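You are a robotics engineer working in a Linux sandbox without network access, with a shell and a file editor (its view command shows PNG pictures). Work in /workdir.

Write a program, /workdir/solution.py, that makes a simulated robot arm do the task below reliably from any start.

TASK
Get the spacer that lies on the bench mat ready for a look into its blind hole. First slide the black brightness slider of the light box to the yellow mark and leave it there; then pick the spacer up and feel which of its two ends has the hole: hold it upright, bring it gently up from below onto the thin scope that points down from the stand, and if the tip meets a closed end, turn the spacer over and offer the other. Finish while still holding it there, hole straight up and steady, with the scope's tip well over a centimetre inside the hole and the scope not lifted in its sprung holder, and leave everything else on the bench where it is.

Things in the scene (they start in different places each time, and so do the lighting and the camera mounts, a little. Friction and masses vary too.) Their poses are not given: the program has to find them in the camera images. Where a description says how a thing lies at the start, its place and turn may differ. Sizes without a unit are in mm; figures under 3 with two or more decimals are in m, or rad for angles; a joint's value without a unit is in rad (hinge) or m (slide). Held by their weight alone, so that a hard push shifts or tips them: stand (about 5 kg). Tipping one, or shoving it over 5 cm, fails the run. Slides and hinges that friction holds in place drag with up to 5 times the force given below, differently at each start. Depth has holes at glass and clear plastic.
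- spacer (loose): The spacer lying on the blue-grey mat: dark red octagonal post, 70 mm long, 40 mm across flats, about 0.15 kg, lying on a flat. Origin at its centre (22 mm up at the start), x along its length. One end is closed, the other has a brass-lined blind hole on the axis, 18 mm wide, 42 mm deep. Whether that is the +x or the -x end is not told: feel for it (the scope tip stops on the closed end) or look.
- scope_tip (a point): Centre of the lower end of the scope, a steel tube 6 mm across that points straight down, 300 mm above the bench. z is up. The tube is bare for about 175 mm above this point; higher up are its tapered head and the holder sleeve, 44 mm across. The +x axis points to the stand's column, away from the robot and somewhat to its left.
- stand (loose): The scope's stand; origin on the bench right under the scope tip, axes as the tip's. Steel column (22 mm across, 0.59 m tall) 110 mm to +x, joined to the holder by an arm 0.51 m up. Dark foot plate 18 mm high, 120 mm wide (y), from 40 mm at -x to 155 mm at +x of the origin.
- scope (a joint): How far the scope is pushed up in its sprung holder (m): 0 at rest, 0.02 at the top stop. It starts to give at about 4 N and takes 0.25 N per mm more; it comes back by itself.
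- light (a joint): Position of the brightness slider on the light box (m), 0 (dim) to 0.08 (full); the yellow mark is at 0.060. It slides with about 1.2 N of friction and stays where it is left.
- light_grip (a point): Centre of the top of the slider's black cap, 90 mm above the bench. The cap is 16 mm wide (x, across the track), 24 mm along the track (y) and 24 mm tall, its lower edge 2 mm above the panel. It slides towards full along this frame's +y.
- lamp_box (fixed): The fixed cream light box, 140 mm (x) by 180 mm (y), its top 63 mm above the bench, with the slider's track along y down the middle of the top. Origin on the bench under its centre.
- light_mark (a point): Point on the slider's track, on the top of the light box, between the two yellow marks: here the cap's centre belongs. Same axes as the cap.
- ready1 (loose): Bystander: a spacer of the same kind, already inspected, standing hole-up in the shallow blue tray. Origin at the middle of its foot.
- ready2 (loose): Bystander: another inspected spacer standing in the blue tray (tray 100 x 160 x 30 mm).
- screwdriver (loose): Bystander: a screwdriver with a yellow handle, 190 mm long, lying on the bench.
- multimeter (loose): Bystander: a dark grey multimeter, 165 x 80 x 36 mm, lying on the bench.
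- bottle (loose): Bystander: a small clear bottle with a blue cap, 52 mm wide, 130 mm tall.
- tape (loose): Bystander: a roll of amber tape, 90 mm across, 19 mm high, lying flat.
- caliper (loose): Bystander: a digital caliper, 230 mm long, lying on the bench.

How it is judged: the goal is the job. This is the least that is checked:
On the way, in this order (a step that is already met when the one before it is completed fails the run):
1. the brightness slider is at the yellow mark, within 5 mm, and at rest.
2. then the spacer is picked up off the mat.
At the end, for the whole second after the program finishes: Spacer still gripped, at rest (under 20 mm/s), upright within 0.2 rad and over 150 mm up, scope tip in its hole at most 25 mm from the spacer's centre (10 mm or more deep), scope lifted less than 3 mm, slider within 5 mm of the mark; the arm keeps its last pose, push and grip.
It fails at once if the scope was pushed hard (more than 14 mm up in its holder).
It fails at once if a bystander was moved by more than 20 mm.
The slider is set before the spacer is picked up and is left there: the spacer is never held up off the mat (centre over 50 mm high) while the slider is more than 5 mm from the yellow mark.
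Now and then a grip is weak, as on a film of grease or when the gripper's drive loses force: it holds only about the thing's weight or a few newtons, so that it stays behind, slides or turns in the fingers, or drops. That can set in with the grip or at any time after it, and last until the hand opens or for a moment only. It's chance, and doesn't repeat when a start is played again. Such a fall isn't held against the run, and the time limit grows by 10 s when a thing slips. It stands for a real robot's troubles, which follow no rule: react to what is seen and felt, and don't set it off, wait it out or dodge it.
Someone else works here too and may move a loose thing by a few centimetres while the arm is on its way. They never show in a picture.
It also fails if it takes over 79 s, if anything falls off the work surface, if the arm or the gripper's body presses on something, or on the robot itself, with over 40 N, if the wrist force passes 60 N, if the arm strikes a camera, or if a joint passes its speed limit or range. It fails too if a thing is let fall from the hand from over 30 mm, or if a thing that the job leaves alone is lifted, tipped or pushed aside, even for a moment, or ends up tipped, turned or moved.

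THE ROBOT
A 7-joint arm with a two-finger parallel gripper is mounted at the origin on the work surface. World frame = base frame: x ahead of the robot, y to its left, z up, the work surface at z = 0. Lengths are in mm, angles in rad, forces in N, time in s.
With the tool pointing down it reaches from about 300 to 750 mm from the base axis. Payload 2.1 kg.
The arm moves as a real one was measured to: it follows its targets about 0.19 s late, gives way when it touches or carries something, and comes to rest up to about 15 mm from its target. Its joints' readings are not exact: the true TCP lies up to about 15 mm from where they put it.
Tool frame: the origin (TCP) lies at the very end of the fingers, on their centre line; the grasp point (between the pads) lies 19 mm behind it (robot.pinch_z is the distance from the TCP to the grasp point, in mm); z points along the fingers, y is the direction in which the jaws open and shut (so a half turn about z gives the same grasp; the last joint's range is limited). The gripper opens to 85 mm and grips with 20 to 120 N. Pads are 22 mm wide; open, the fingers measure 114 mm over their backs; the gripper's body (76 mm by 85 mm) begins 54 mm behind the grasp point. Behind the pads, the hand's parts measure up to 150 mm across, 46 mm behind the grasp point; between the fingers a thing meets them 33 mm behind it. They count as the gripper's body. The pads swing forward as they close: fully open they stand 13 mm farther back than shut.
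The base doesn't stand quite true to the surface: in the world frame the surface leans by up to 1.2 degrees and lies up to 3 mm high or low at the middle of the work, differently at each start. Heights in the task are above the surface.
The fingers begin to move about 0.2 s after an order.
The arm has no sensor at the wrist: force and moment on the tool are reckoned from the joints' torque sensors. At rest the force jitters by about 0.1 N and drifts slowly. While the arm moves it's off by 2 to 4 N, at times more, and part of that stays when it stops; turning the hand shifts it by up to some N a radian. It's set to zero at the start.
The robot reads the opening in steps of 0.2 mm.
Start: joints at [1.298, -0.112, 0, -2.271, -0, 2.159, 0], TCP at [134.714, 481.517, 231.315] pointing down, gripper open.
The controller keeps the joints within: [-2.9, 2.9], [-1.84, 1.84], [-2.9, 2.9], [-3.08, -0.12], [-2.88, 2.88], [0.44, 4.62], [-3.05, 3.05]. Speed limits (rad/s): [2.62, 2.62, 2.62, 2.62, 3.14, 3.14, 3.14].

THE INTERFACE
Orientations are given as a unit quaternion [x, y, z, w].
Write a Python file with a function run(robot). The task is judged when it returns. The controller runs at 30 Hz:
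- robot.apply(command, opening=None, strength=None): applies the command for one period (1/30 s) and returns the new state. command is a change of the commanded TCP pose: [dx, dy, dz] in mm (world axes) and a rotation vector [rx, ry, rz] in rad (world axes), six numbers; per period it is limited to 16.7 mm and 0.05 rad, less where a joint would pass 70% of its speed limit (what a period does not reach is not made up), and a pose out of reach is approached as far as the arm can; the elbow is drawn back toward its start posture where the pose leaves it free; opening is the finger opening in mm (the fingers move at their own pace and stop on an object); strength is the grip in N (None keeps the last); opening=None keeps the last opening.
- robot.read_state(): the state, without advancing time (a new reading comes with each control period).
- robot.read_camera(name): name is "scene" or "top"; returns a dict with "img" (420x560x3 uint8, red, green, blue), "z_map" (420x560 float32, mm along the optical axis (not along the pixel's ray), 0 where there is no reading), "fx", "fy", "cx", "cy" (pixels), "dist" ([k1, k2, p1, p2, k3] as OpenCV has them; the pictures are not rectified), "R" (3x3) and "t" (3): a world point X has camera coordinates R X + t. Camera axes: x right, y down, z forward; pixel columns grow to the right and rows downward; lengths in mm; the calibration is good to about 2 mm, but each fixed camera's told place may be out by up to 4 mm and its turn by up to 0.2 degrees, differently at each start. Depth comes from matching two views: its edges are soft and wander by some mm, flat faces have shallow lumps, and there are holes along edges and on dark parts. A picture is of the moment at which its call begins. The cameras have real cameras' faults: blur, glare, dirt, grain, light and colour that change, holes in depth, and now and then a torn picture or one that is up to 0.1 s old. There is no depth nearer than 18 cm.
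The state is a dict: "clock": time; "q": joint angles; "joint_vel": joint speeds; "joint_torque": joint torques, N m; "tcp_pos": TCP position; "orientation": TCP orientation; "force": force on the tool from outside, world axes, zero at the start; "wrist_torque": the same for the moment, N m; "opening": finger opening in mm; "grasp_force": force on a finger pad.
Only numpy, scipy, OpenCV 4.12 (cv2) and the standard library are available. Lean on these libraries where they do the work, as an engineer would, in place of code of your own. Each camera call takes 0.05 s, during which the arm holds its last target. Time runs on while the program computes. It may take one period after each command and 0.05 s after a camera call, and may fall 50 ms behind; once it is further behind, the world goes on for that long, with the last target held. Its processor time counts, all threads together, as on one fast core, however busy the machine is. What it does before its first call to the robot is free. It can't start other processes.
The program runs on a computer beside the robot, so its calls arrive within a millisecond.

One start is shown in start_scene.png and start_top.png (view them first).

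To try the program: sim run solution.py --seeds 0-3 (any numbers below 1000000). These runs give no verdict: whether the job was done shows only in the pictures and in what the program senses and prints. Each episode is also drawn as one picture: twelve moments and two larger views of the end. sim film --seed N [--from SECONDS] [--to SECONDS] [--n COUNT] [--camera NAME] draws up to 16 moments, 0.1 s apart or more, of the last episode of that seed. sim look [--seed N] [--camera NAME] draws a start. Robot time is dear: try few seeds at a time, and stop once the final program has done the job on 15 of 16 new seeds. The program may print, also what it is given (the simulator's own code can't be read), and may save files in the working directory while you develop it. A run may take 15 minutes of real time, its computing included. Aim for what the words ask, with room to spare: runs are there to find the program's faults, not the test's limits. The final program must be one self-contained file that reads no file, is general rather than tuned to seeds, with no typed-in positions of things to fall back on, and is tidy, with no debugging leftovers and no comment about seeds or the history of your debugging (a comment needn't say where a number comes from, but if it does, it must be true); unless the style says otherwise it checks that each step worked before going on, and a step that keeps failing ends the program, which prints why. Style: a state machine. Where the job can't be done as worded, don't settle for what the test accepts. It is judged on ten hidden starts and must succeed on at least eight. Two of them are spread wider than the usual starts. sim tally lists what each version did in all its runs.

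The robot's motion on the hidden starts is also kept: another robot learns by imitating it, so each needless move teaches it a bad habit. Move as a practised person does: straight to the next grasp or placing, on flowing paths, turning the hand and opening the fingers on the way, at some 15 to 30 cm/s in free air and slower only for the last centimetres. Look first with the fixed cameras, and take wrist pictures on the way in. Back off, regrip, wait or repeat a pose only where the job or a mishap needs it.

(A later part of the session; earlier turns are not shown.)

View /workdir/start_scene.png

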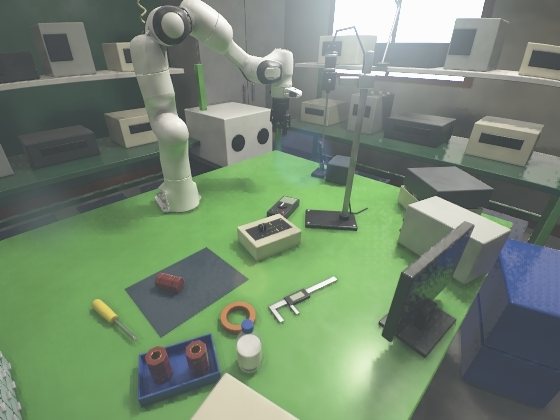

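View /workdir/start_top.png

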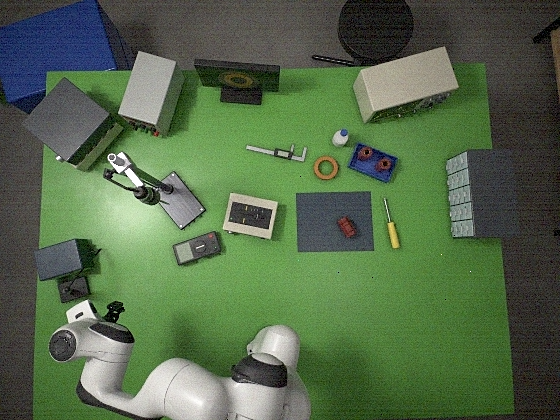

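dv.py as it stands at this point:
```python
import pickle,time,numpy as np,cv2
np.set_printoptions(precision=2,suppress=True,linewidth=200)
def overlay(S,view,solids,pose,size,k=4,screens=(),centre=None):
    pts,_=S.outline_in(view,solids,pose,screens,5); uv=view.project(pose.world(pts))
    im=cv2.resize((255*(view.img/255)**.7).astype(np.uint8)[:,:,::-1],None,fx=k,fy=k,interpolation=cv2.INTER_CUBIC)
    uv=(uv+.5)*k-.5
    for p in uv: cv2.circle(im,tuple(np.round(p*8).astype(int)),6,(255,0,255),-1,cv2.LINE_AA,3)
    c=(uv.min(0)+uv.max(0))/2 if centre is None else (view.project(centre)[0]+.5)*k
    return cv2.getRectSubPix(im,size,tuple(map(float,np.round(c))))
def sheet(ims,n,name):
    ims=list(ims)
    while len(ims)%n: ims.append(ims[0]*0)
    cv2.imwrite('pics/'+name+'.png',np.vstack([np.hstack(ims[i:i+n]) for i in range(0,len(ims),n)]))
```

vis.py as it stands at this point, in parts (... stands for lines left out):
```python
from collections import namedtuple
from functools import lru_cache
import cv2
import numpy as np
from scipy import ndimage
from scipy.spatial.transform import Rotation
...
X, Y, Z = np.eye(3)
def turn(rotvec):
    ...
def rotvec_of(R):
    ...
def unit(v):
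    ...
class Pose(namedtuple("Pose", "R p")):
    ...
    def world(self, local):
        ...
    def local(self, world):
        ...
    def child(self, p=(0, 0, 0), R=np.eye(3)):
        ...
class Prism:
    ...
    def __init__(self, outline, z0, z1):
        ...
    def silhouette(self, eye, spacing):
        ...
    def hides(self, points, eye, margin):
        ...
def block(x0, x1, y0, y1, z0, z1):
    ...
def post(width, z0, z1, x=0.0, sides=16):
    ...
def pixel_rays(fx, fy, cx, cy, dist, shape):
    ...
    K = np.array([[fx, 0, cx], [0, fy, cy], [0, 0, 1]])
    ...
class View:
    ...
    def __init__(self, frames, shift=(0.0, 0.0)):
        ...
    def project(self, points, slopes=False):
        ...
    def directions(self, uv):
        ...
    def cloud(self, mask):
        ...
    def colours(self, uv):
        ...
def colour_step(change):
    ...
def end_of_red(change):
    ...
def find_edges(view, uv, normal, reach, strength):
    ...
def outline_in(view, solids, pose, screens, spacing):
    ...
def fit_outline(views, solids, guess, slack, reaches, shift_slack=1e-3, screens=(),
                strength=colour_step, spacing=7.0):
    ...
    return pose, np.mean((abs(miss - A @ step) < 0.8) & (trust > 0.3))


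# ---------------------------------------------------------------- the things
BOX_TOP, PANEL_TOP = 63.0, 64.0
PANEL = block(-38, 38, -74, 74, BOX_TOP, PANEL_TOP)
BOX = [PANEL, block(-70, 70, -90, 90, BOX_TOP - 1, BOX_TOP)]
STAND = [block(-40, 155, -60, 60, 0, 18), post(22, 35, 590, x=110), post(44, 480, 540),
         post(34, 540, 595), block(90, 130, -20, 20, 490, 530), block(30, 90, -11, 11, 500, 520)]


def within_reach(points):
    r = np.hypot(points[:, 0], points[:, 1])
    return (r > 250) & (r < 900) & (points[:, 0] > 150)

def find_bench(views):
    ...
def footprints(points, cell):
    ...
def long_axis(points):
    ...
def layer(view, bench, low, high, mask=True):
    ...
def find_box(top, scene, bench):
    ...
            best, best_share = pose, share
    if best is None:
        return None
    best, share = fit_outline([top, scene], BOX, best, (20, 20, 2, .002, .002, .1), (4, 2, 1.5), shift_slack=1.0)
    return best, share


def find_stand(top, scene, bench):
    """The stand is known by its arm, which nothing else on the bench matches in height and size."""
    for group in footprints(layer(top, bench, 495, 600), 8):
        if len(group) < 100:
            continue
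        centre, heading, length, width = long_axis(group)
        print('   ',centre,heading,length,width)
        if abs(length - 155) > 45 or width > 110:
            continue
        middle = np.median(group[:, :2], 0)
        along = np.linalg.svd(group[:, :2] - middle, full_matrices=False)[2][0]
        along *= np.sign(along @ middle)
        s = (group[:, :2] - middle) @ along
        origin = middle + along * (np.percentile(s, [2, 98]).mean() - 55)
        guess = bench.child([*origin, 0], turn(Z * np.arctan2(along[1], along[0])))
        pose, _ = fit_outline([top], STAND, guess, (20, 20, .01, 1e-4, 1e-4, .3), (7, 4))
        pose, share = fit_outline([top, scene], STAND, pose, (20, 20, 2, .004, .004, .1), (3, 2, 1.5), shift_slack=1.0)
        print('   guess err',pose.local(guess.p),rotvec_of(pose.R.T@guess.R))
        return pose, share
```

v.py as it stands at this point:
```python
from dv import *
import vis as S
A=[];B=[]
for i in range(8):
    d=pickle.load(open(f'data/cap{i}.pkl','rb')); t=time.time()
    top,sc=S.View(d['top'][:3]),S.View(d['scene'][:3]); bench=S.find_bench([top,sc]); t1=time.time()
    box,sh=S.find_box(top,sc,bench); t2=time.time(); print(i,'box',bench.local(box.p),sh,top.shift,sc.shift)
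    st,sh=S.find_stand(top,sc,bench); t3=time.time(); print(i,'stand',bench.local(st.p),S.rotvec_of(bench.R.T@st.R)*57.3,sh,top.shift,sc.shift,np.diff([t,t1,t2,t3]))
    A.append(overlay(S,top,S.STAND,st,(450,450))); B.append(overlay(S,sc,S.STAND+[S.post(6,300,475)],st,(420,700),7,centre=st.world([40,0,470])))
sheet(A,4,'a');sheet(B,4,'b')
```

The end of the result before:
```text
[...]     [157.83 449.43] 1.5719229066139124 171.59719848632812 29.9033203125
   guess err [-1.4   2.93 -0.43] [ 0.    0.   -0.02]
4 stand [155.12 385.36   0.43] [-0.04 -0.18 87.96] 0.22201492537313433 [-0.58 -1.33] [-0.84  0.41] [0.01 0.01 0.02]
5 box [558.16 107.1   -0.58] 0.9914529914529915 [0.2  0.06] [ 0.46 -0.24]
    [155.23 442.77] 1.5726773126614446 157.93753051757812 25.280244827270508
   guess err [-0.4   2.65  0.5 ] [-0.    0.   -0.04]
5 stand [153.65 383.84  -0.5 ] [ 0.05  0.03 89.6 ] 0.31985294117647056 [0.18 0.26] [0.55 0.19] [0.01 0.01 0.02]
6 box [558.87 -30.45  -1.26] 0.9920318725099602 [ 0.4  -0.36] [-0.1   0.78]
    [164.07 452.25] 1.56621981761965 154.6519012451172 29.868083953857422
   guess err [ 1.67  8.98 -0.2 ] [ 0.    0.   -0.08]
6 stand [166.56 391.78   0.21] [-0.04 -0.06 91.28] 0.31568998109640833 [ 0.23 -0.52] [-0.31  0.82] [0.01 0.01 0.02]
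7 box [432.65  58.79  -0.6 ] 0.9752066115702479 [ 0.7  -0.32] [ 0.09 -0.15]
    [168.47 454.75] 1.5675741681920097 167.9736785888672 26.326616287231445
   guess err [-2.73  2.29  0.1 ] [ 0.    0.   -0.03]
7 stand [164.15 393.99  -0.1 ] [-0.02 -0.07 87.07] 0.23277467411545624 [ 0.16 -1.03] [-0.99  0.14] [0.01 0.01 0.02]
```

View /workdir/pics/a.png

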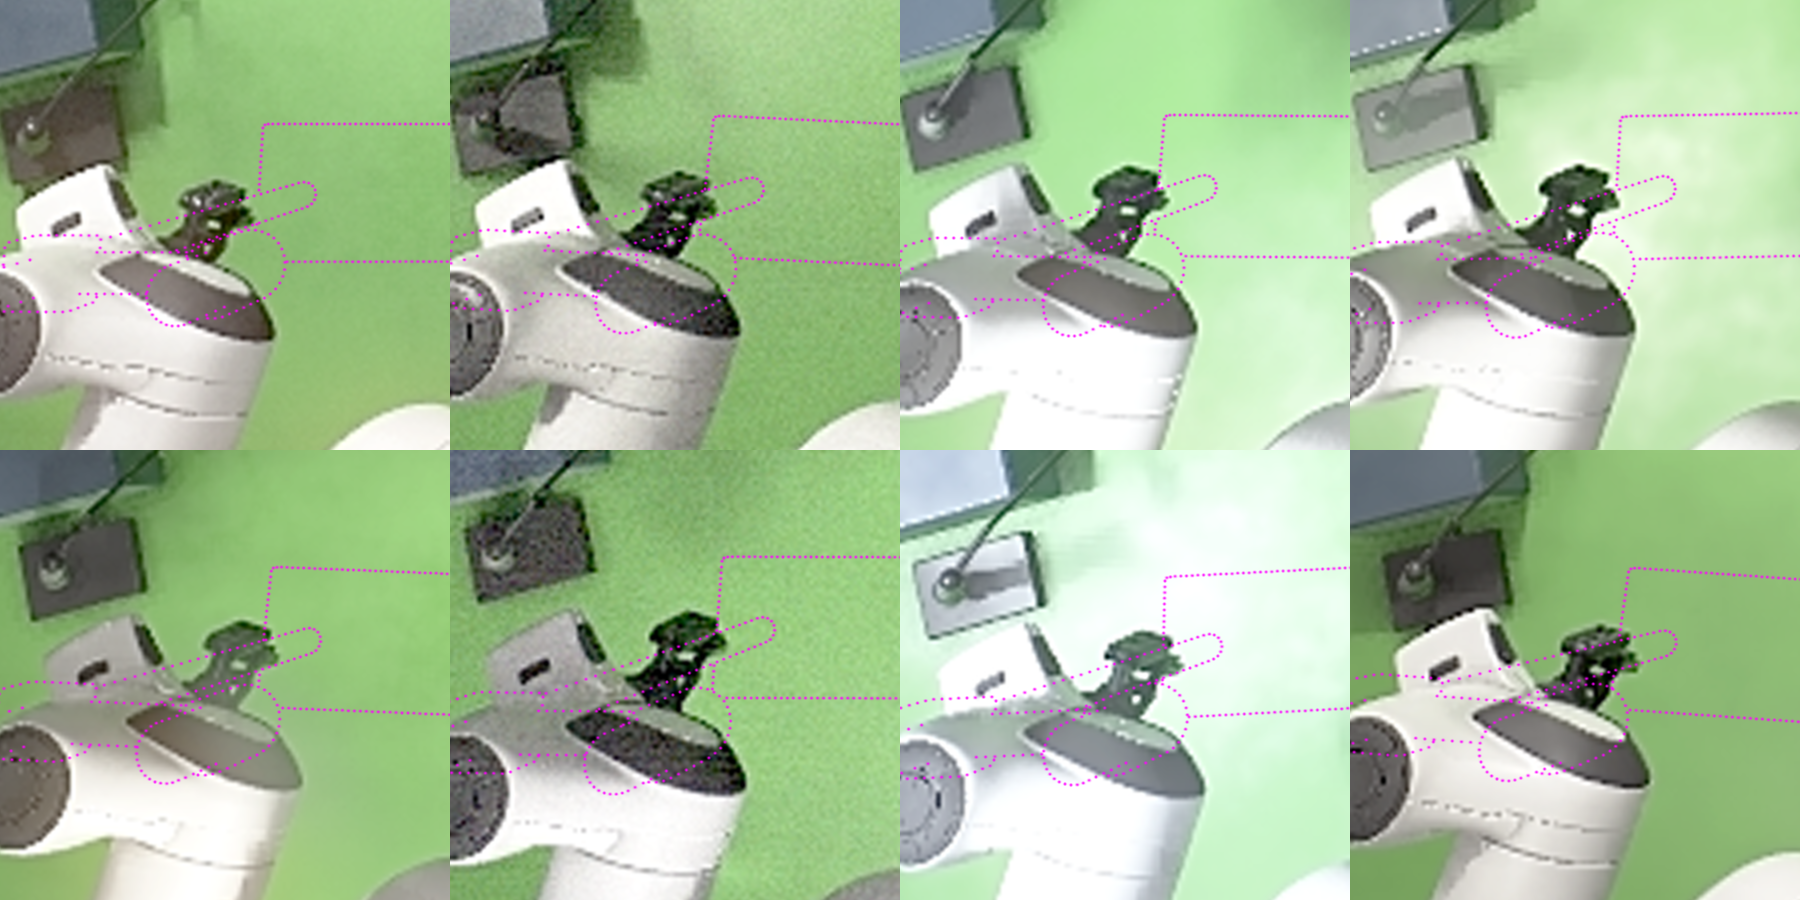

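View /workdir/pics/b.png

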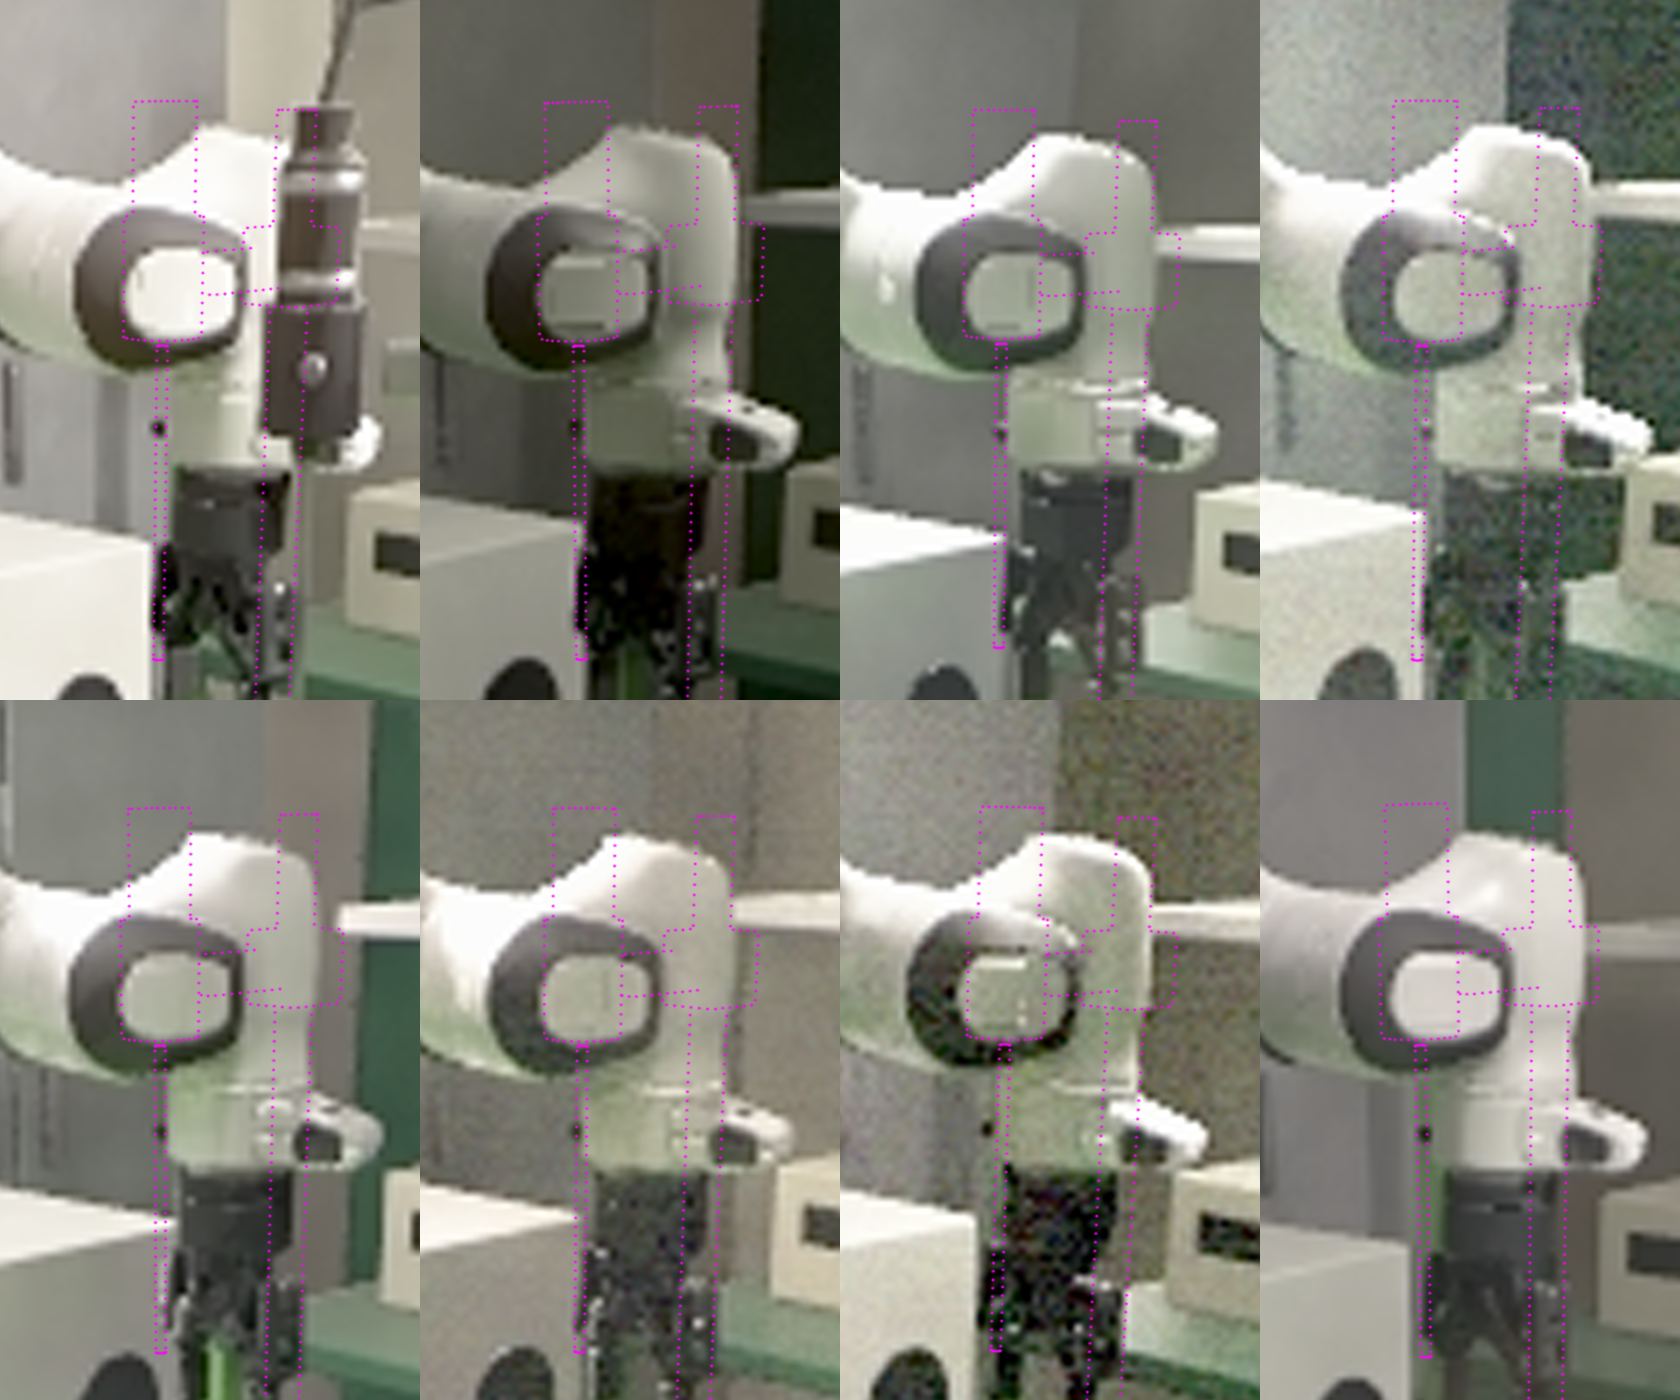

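```bash
cd /workdir; python3 - <<'E'
s=open('vis.py').read()
i=s.index('def find_stand')
s=s[:i]+'''def find_stand(top, scene, bench):
    """The stand is known by its arm, which nothing else on the bench matches in height and size."""
    best, best_share = None, 0.45
    for group in footprints(layer(top, bench, 495, 600), 8):
        if len(group) < 100:
            continue
        _, _, length, width = long_axis(group)
        if abs(length - 155) > 45 or width > 110:
            continue
        middle = np.median(group[:, :2], 0)
        along = np.linalg.svd(group[:, :2] - middle, full_matrices=False)[2][0]
        along *= np.sign(along @ middle)
        s = (group[:, :2] - middle) @ along
        origin = middle + along * (np.percentile(s, [2, 98]).mean() - 55)
        guess = bench.child([*origin, 0], turn(Z * np.arctan2(along[1], along[0])))
        pose, share = fit_outline([top], STAND, guess, (20, 20, .01, 1e-4, 1e-4, .3), (7, 4, 2))
        print('   guess err',length,width,pose.local(guess.p),rotvec_of(pose.R.T@guess.R),share)
        if share > best_share:
            best, best_share = pose, share
    return fit_outline([top, scene], STAND, best, (20, 20, 2, .004, .004, .1), (3, 2, 1.5), shift_slack=1.0)
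'''
open('vis.py','w').write(s)
E
python3 v.py
```

View /workdir/pics/a.png

View /workdir/pics/b.png

```text
0 box [607.92  38.33  -1.67] 0.9758064516129032 [0.56 0.08] [0.14 0.78]
   guess err 168.69009399414062 27.52680778503418 [ 4.42  3.96 -0.  ] [-0.    0.   -0.05] 0.17972350230414746
   guess err 155.01119995117188 69.6539306640625 [-0.32 -7.32 -0.  ] [-0.   -0.    0.09] 0.7569060773480663
0 stand [452.5  180.1   -1.53] [-0.06 -0.03 40.8 ] 0.7875751503006012 [ 0.92 -0.64] [0.04 1.35] [0.05 0.01 0.03]
1 box [451.19  48.48  -0.62] 0.9449152542372882 [ 0.17 -0.59] [-0.35 -0.11]
   guess err 155.94432067871094 32.011234283447266 [1.92 4.91 0.  ] [-0.   -0.   -0.03] 0.3395348837209302
   guess err 168.6313934326172 79.39111328125 [ 0.89 -8.01  0.  ] [-0.    0.    0.04] 0.6606334841628959
1 stand [426.59 342.15  -0.57] [ 0.11 -0.04 28.34] 0.7665441176470589 [ 0.28 -1.23] [-0.42  0.08] [0.01 0.01 0.03]
2 box [536.11  87.33  -1.81] 0.9873949579831933 [-0.34  0.03] [-0.12  1.07]
   guess err 160.84877014160156 25.290159225463867 [0.14 0.5  0.  ] [-0.    0.   -0.01] 0.1926605504587156
   guess err 159.52442932128906 71.04862976074219 [-0.98 -4.13  0.  ] [-0.   -0.    0.11] 0.7263681592039801
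2 stand [438.11 344.63   0.74] [ 0.04 -0.01 50.4 ] 0.7775665399239544 [-0.58  0.39] [0.14 0.89] [0.01 0.01 0.03]
3 box [440.92  52.22  -0.37] 0.9596774193548387 [-0.02 -0.69] [-0.63 -0.4 ]
   guess err 168.31027221679688 29.341093063354492 [4.48 6.06 0.  ] [ 0.    0.   -0.08] 0.21100917431192662
   guess err 163.98989868164062 68.71627044677734 [ 1.39 -3.77  0.  ] [0.   0.   0.05] 0.7461139896373057
3 stand [613.26 188.31   0.31] [-0.11 -0.06 26.31] 0.8094302554027505 [ 0.14 -0.93] [-0.68 -0.71] [0.01 0.01 0.03]
4 box [633.92  -7.69  -1.24] 0.9793388429752066 [-0.2  -0.84] [-0.38  0.64]
   guess err 171.59719848632812 29.9033203125 [-1.69  3.48 -0.  ] [ 0.    0.   -0.03] 0.19090909090909092
   guess err 166.60675048828125 86.96774291992188 [  0.77 -10.06   0.  ] [-0.  -0.   0.1] 0.7767857142857143
4 stand [543.31 352.2   -2.04] [ 0.19  0.13 28.07] 0.7903525046382189 [ 0.44 -1.33] [ 0.18 -0.24] [0.01 0.01 0.03]
5 box [558.16 107.1   -0.58] 0.9914529914529915 [0.2  0.06] [ 0.46 -0.24]
   guess err 157.93753051757812 25.280244827270508 [-0.38  2.29  0.  ] [-0.   -0.   -0.03] 0.4104803493449782
   guess err 153.45840454101562 85.04199981689453 [ 0.88 -5.11  0.  ] [-0.    0.    0.11] 0.7557603686635944
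5 stand [502.61 345.1    0.03] [ 0.11 -0.06 35.94] 0.7940630797773655 [0.14 0.04] [ 0.78 -0.87] [0.01 0.01 0.03]
6 box [558.87 -30.45  -1.26] 0.9920318725099602 [ 0.4  -0.36] [-0.1   0.78]
   guess err 154.6519012451172 29.868083953857422 [ 0.15  5.3  -0.  ] [ 0.   -0.   -0.05] 0.2374429223744292
   guess err 149.99691772460938 69.34295654296875 [-1.64 -3.11  0.  ] [-0.    0.    0.06] 0.7164179104477612
6 stand [476.85 266.26  -2.07] [ 0.26  0.1  33.34] 0.8297872340425532 [ 0.48 -1.02] [-0.06  0.64] [0.01 0.01 0.03]
7 box [432.65  58.79  -0.6 ] 0.9752066115702479 [ 0.7  -0.32] [ 0.09 -0.15]
   guess err 167.9736785888672 26.326616287231445 [-2.99  1.48  0.  ] [ 0.    0.   -0.01] 0.19730941704035873
   guess err 169.08514404296875 70.57398223876953 [-1.44 -3.68 -0.  ] [-0.    0.    0.03] 0.7435897435897436
7 stand [566.33 219.41  -0.45] [-0.02  0.1  31.75] 0.7642436149312377 [ 1.09 -0.81] [-0.01 -0.07] [0.01 0.01 0.03]
```

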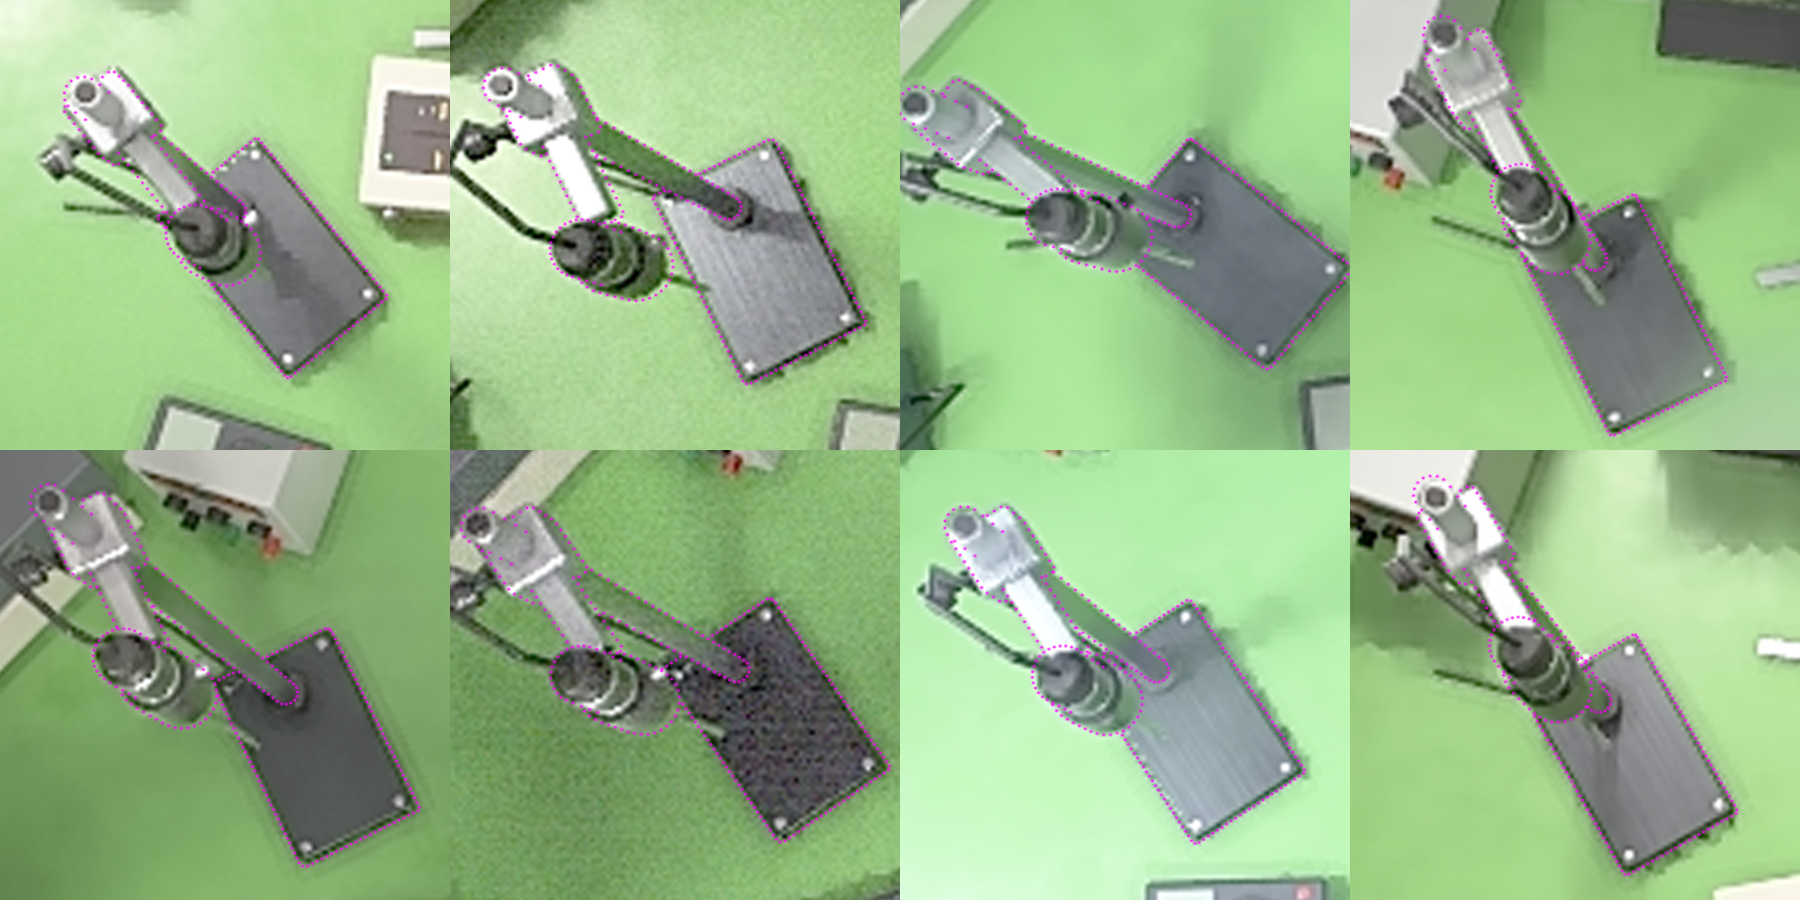

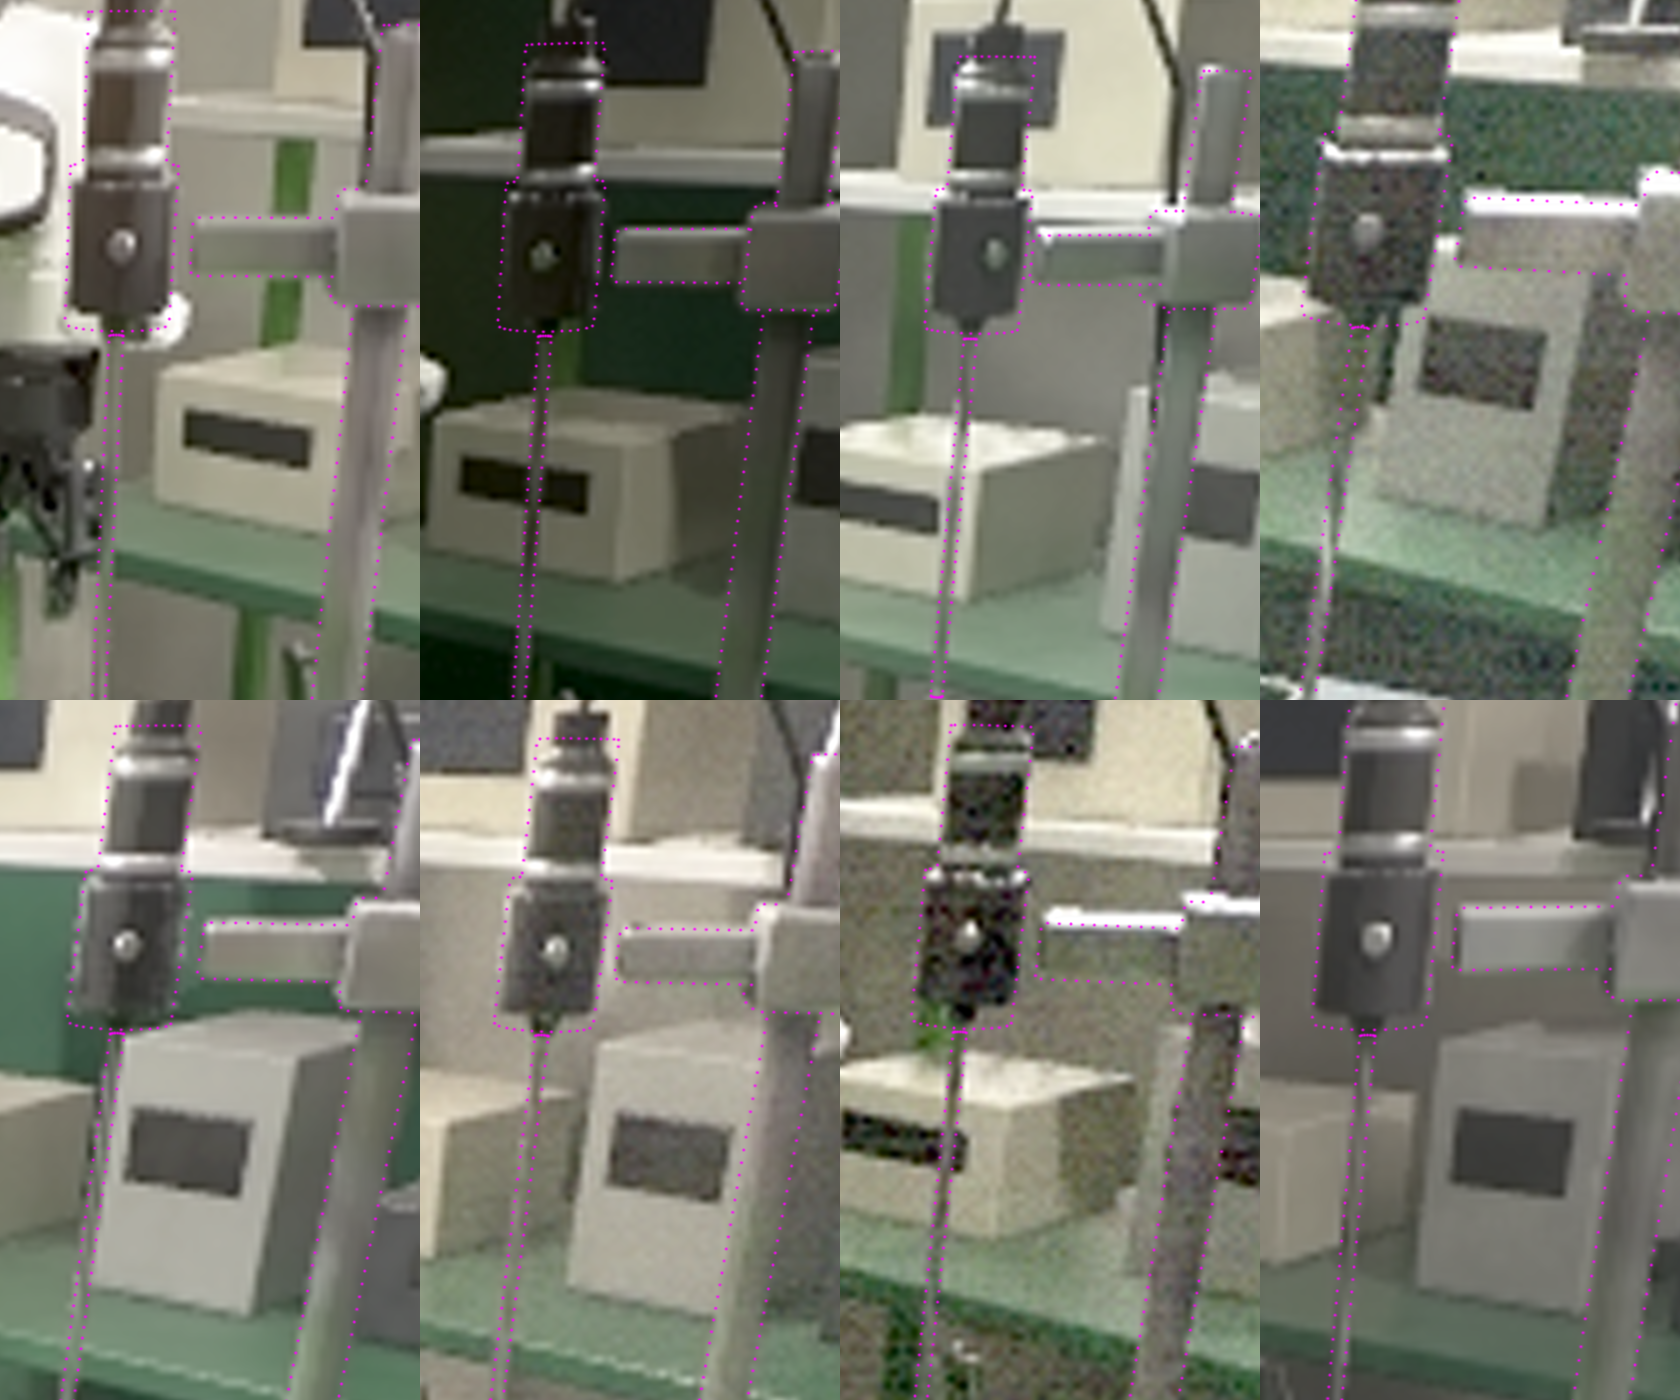

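```bash
cd /workdir; python3 - <<'E'
s=open('vis.py').read()
s=s.replace('''post(44, 480, 540),
         post(34, 540, 595), block''','''post(43, 485, 535),
         post(32, 535, 588), post(22, 588, 606), block''').replace('495, 600','490, 545')
s=s.replace("        print('   guess err',length,width,pose.local(guess.p),rotvec_of(pose.R.T@guess.R),share)\n","")
s+='''

CAP_HALF_X, CAP_HALF_Y, CAP_BOTTOM, CAP_TOP = 8.0, 12.0, 66.0, 90.0
MARK_Y = 20.0
TRACK = np.arange(-43.0, 43.5, 1.0)


def cap_evidence(view, box, fine=3):
    """Log-likelihood of each place on the track: the cap is drawn there and compared with the view."""
    corners = [(x, y, z) for x in (-20, 20) for y in (-64, 64) for z in (PANEL_TOP, CAP_TOP)]
    corners = view.project(box.world(corners))
    (u0, v0), (u1, v1) = np.floor(corners.min(0)).astype(int), np.ceil(corners.max(0)).astype(int)
    h, w = v1 - v0, u1 - u0
    uv = np.dstack(np.meshgrid(u0 + (np.arange(w * fine) + 0.5) / fine - 0.5,
                               v0 + (np.arange(h * fine) + 0.5) / fine - 0.5))
    ray, eye = view.directions(uv.reshape(-1, 2)) @ box.R, box.local(view.eye)

    def as_pixels(layers, blur=0.5):
        image = np.asarray(layers, np.float32).reshape(-1, h * fine, w * fine)
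        image = cv2.resize(image.reshape(-1, w * fine), (w, len(image) * h), interpolation=cv2.INTER_AREA)
        return ndimage.gaussian_filter(image.reshape(-1, h, w), (0, blur, blur), truncate=2.5).reshape(-1, h * w)

    # where each ray meets the panel, and where it enters and leaves the space that the cap sweeps
    to_panel = (PANEL_TOP - eye[2]) / ray[:, 2]
    x, y, _ = (eye + ray * to_panel[:, None]).T
    to_sides = np.sort((np.array([[-CAP_HALF_X], [CAP_HALF_X]]) - eye[0]) / (ray[:, 0] + 1e-9), 0)
    to_top, to_bottom = (CAP_TOP - eye[2]) / ray[:, 2], (CAP_BOTTOM - eye[2]) / ray[:, 2]
    enter, leave = np.maximum(to_sides[0], to_top), np.minimum(to_sides[1], to_bottom)
    swept = enter < leave
    y_in, y_out = ((eye[1] + ray[:, 1] * t - TRACK[:, None]).astype(np.float32) for t in (enter, leave))
    hit = swept & (np.minimum(y_in, y_out) < CAP_HALF_Y) & (np.maximum(y_in, y_out) > -CAP_HALF_Y)
    face = swept & (abs(y_in) < CAP_HALF_Y)
    on_top = to_top > to_sides[0]
    line = swept & (abs(y_in) < 1.2)
    cap = np.stack([as_pixels(m) for m in (face & on_top, face & ~on_top, hit & ~face,
                                           line & on_top, line & ~on_top)], 2)
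    covered = cap[..., :3].sum(2)
    ground = as_pixels([np.ones_like(x), x / 40, y / 60, (y / 60) ** 2, (abs(x) > 38) | (abs(y) > 74),
                        (abs(y - MARK_Y) < 3) & (abs(abs(x) - 22) < 9), (abs(x) < 1.5) & (abs(y) < 50)]).T
    use = as_pixels([(abs(x) < 14) & (abs(y) < 62) | hit.any(0)])[0] > 0.3

    def misfit(A, seen):
        weights = np.linalg.solve(A.transpose(0, 2, 1) @ A + 1e-2 * np.eye(A.shape[2]), (seen @ A)[..., None])
        return np.mean(((A @ weights)[..., 0] - seen) ** 2, 1), weights[..., 0]

    grey = view.img[v0:v1, u0:u1].mean(2).ravel()
    A = np.concatenate([cap, ground * (1 - covered[..., None])], 2)[:, use]
    error, weights = misfit(np.concatenate([A, covered[:, use, None]], 2), grey[use])
    colour = -use.sum() / 8 * np.log(error)

    rise = as_pixels(hit * (to_panel - enter).astype(np.float32), blur=1.3)
    depth = view.depth[v0:v1, u0:u1].ravel()
    nearer = as_pixels([to_panel])[0] - depth
    use &= (depth > 0) & (abs(nearer) < 70)
    A = np.concatenate([rise[..., None], np.broadcast_to(ground[:, :3], (len(TRACK), h * w, 3))], 2)[:, use]
    error, w2 = misfit(A, nearer[use])
    relief = -use.sum() / 16 * np.log(np.where(w2[:, 0] > 0, error, error.max()))
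    return colour-colour.max(), relief-relief.max(), weights[colour.argmax()], w2[relief.argmax()]
'''
open('vis.py','w').write(s)
E
cat > v.py <<'E'
from dv import *
import vis as S
A=[];B=[];P=[]
for i in range(8):
    d=pickle.load(open(f'data/cap{i}.pkl','rb'))
    top,sc=S.View(d['top'][:3]),S.View(d['scene'][:3]); bench=S.find_bench([top,sc])
    box,sh=S.find_box(top,sc,bench); t=time.time()
    E=[S.cap_evidence(v,box) for v in(top,sc)]; t=time.time()-t
    cur=[E[0][0],E[0][1],E[1][0],E[1][1]]; tot=sum(cur); s=S.TRACK[tot.argmax()]
    print(i,[S.TRACK[c.argmax()] for c in cur],s,t,E[0][3][0],E[1][3][0]); print('    ',E[0][2][:5],E[1][2][:5])
    im=np.zeros((220,440,3),np.uint8)
    for c,col in zip(cur,((0,0,255),(0,160,255),(0,255,0),(255,255,0))): cv2.polylines(im,[np.c_[(S.TRACK+44)*5,5-c*3].astype(np.int32)],False,col)
    P.append(im); m=[S.block(-8,8,s-12,s+12,66,90),S.PANEL,S.block(13,31,17,23,64,64.5),S.block(-31,-13,17,23,64,64.5)]
    A.append(overlay(S,top,m,box,(440,220),9)); B.append(overlay(S,sc,m,box,(440,220),8))
sheet(A[:4]+B[:4]+P[:4]+A[4:]+B[4:]+P[4:],4,'a')
E
python3 v.py
```

View /workdir/pics/a.png

```text
0 [np.float64(-15.0), np.float64(-9.0), np.float64(-14.0), np.float64(-14.0)] -14.0 0.0321199893951416 0.7475486927570121 0.92510774341874
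     [ 42.95 -39.19  25.53 341.75 232.23] [ 52.7   23.55 -25.56 144.16  -8.04]
1 [np.float64(-30.0), np.float64(-31.0), np.float64(-31.0), np.float64(-29.0)] -30.0 0.02985095977783203 0.942707312479387 1.099563472062434
     [ 37.87 -37.56  15.88 228.25 380.39] [ 14.57 -12.14  13.26  91.24  96.01]
2 [np.float64(-21.0), np.float64(-22.0), np.float64(-21.0), np.float64(-12.0)] -21.0 0.024690628051757812 0.7167569246200968 0.8134855442541571
     [ 33.63   8.98   0.   336.72 305.12] [ 78.64   3.27 -20.06 105.9    5.73]
3 [np.float64(-21.0), np.float64(-16.0), np.float64(-21.0), np.float64(-18.0)] -20.0 0.019912242889404297 1.0090896669321006 0.7965958815676121
     [ 35.99  11.31  19.37 239.59  43.87] [ 71.59   7.97 -10.13 185.68  79.19]
4 [np.float64(-10.0), np.float64(-7.0), np.float64(-9.0), np.float64(-6.0)] -9.0 0.03814816474914551 0.8516796780229249 0.9336274664890855
     [  4.04 -32.71  83.91 256.25 197.35] [ 50.33 -18.7   15.5  223.26   9.83]
5 [np.float64(-16.0), np.float64(-22.0), np.float64(-14.0), np.float64(-9.0)] -16.0 0.02913951873779297 1.0328634546446136 0.9774024506239637
     [  4.87 -47.32  83.14 164.59 160.94] [ 41.44  -1.36  -1.81 166.43 102.6 ]
6 [np.float64(-38.0), np.float64(-34.0), np.float64(-39.0), np.float64(-38.0)] -38.0 0.036794424057006836 0.573556951763572 1.196416623164324
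     [  82.33   74.16 -152.96  325.46   65.01] [ 71.64 -34.51   7.17 162.35 149.8 ]
7 [np.float64(-12.0), np.float64(-21.0), np.float64(-11.0), np.float64(-8.0)] -12.0 0.021994590759277344 0.9033883127472047 0.9260526242831114
     [ 48.96 -76.83  55.1  279.9   20.24] [ 28.59  11.36  -7.54 245.08  -1.34]
```

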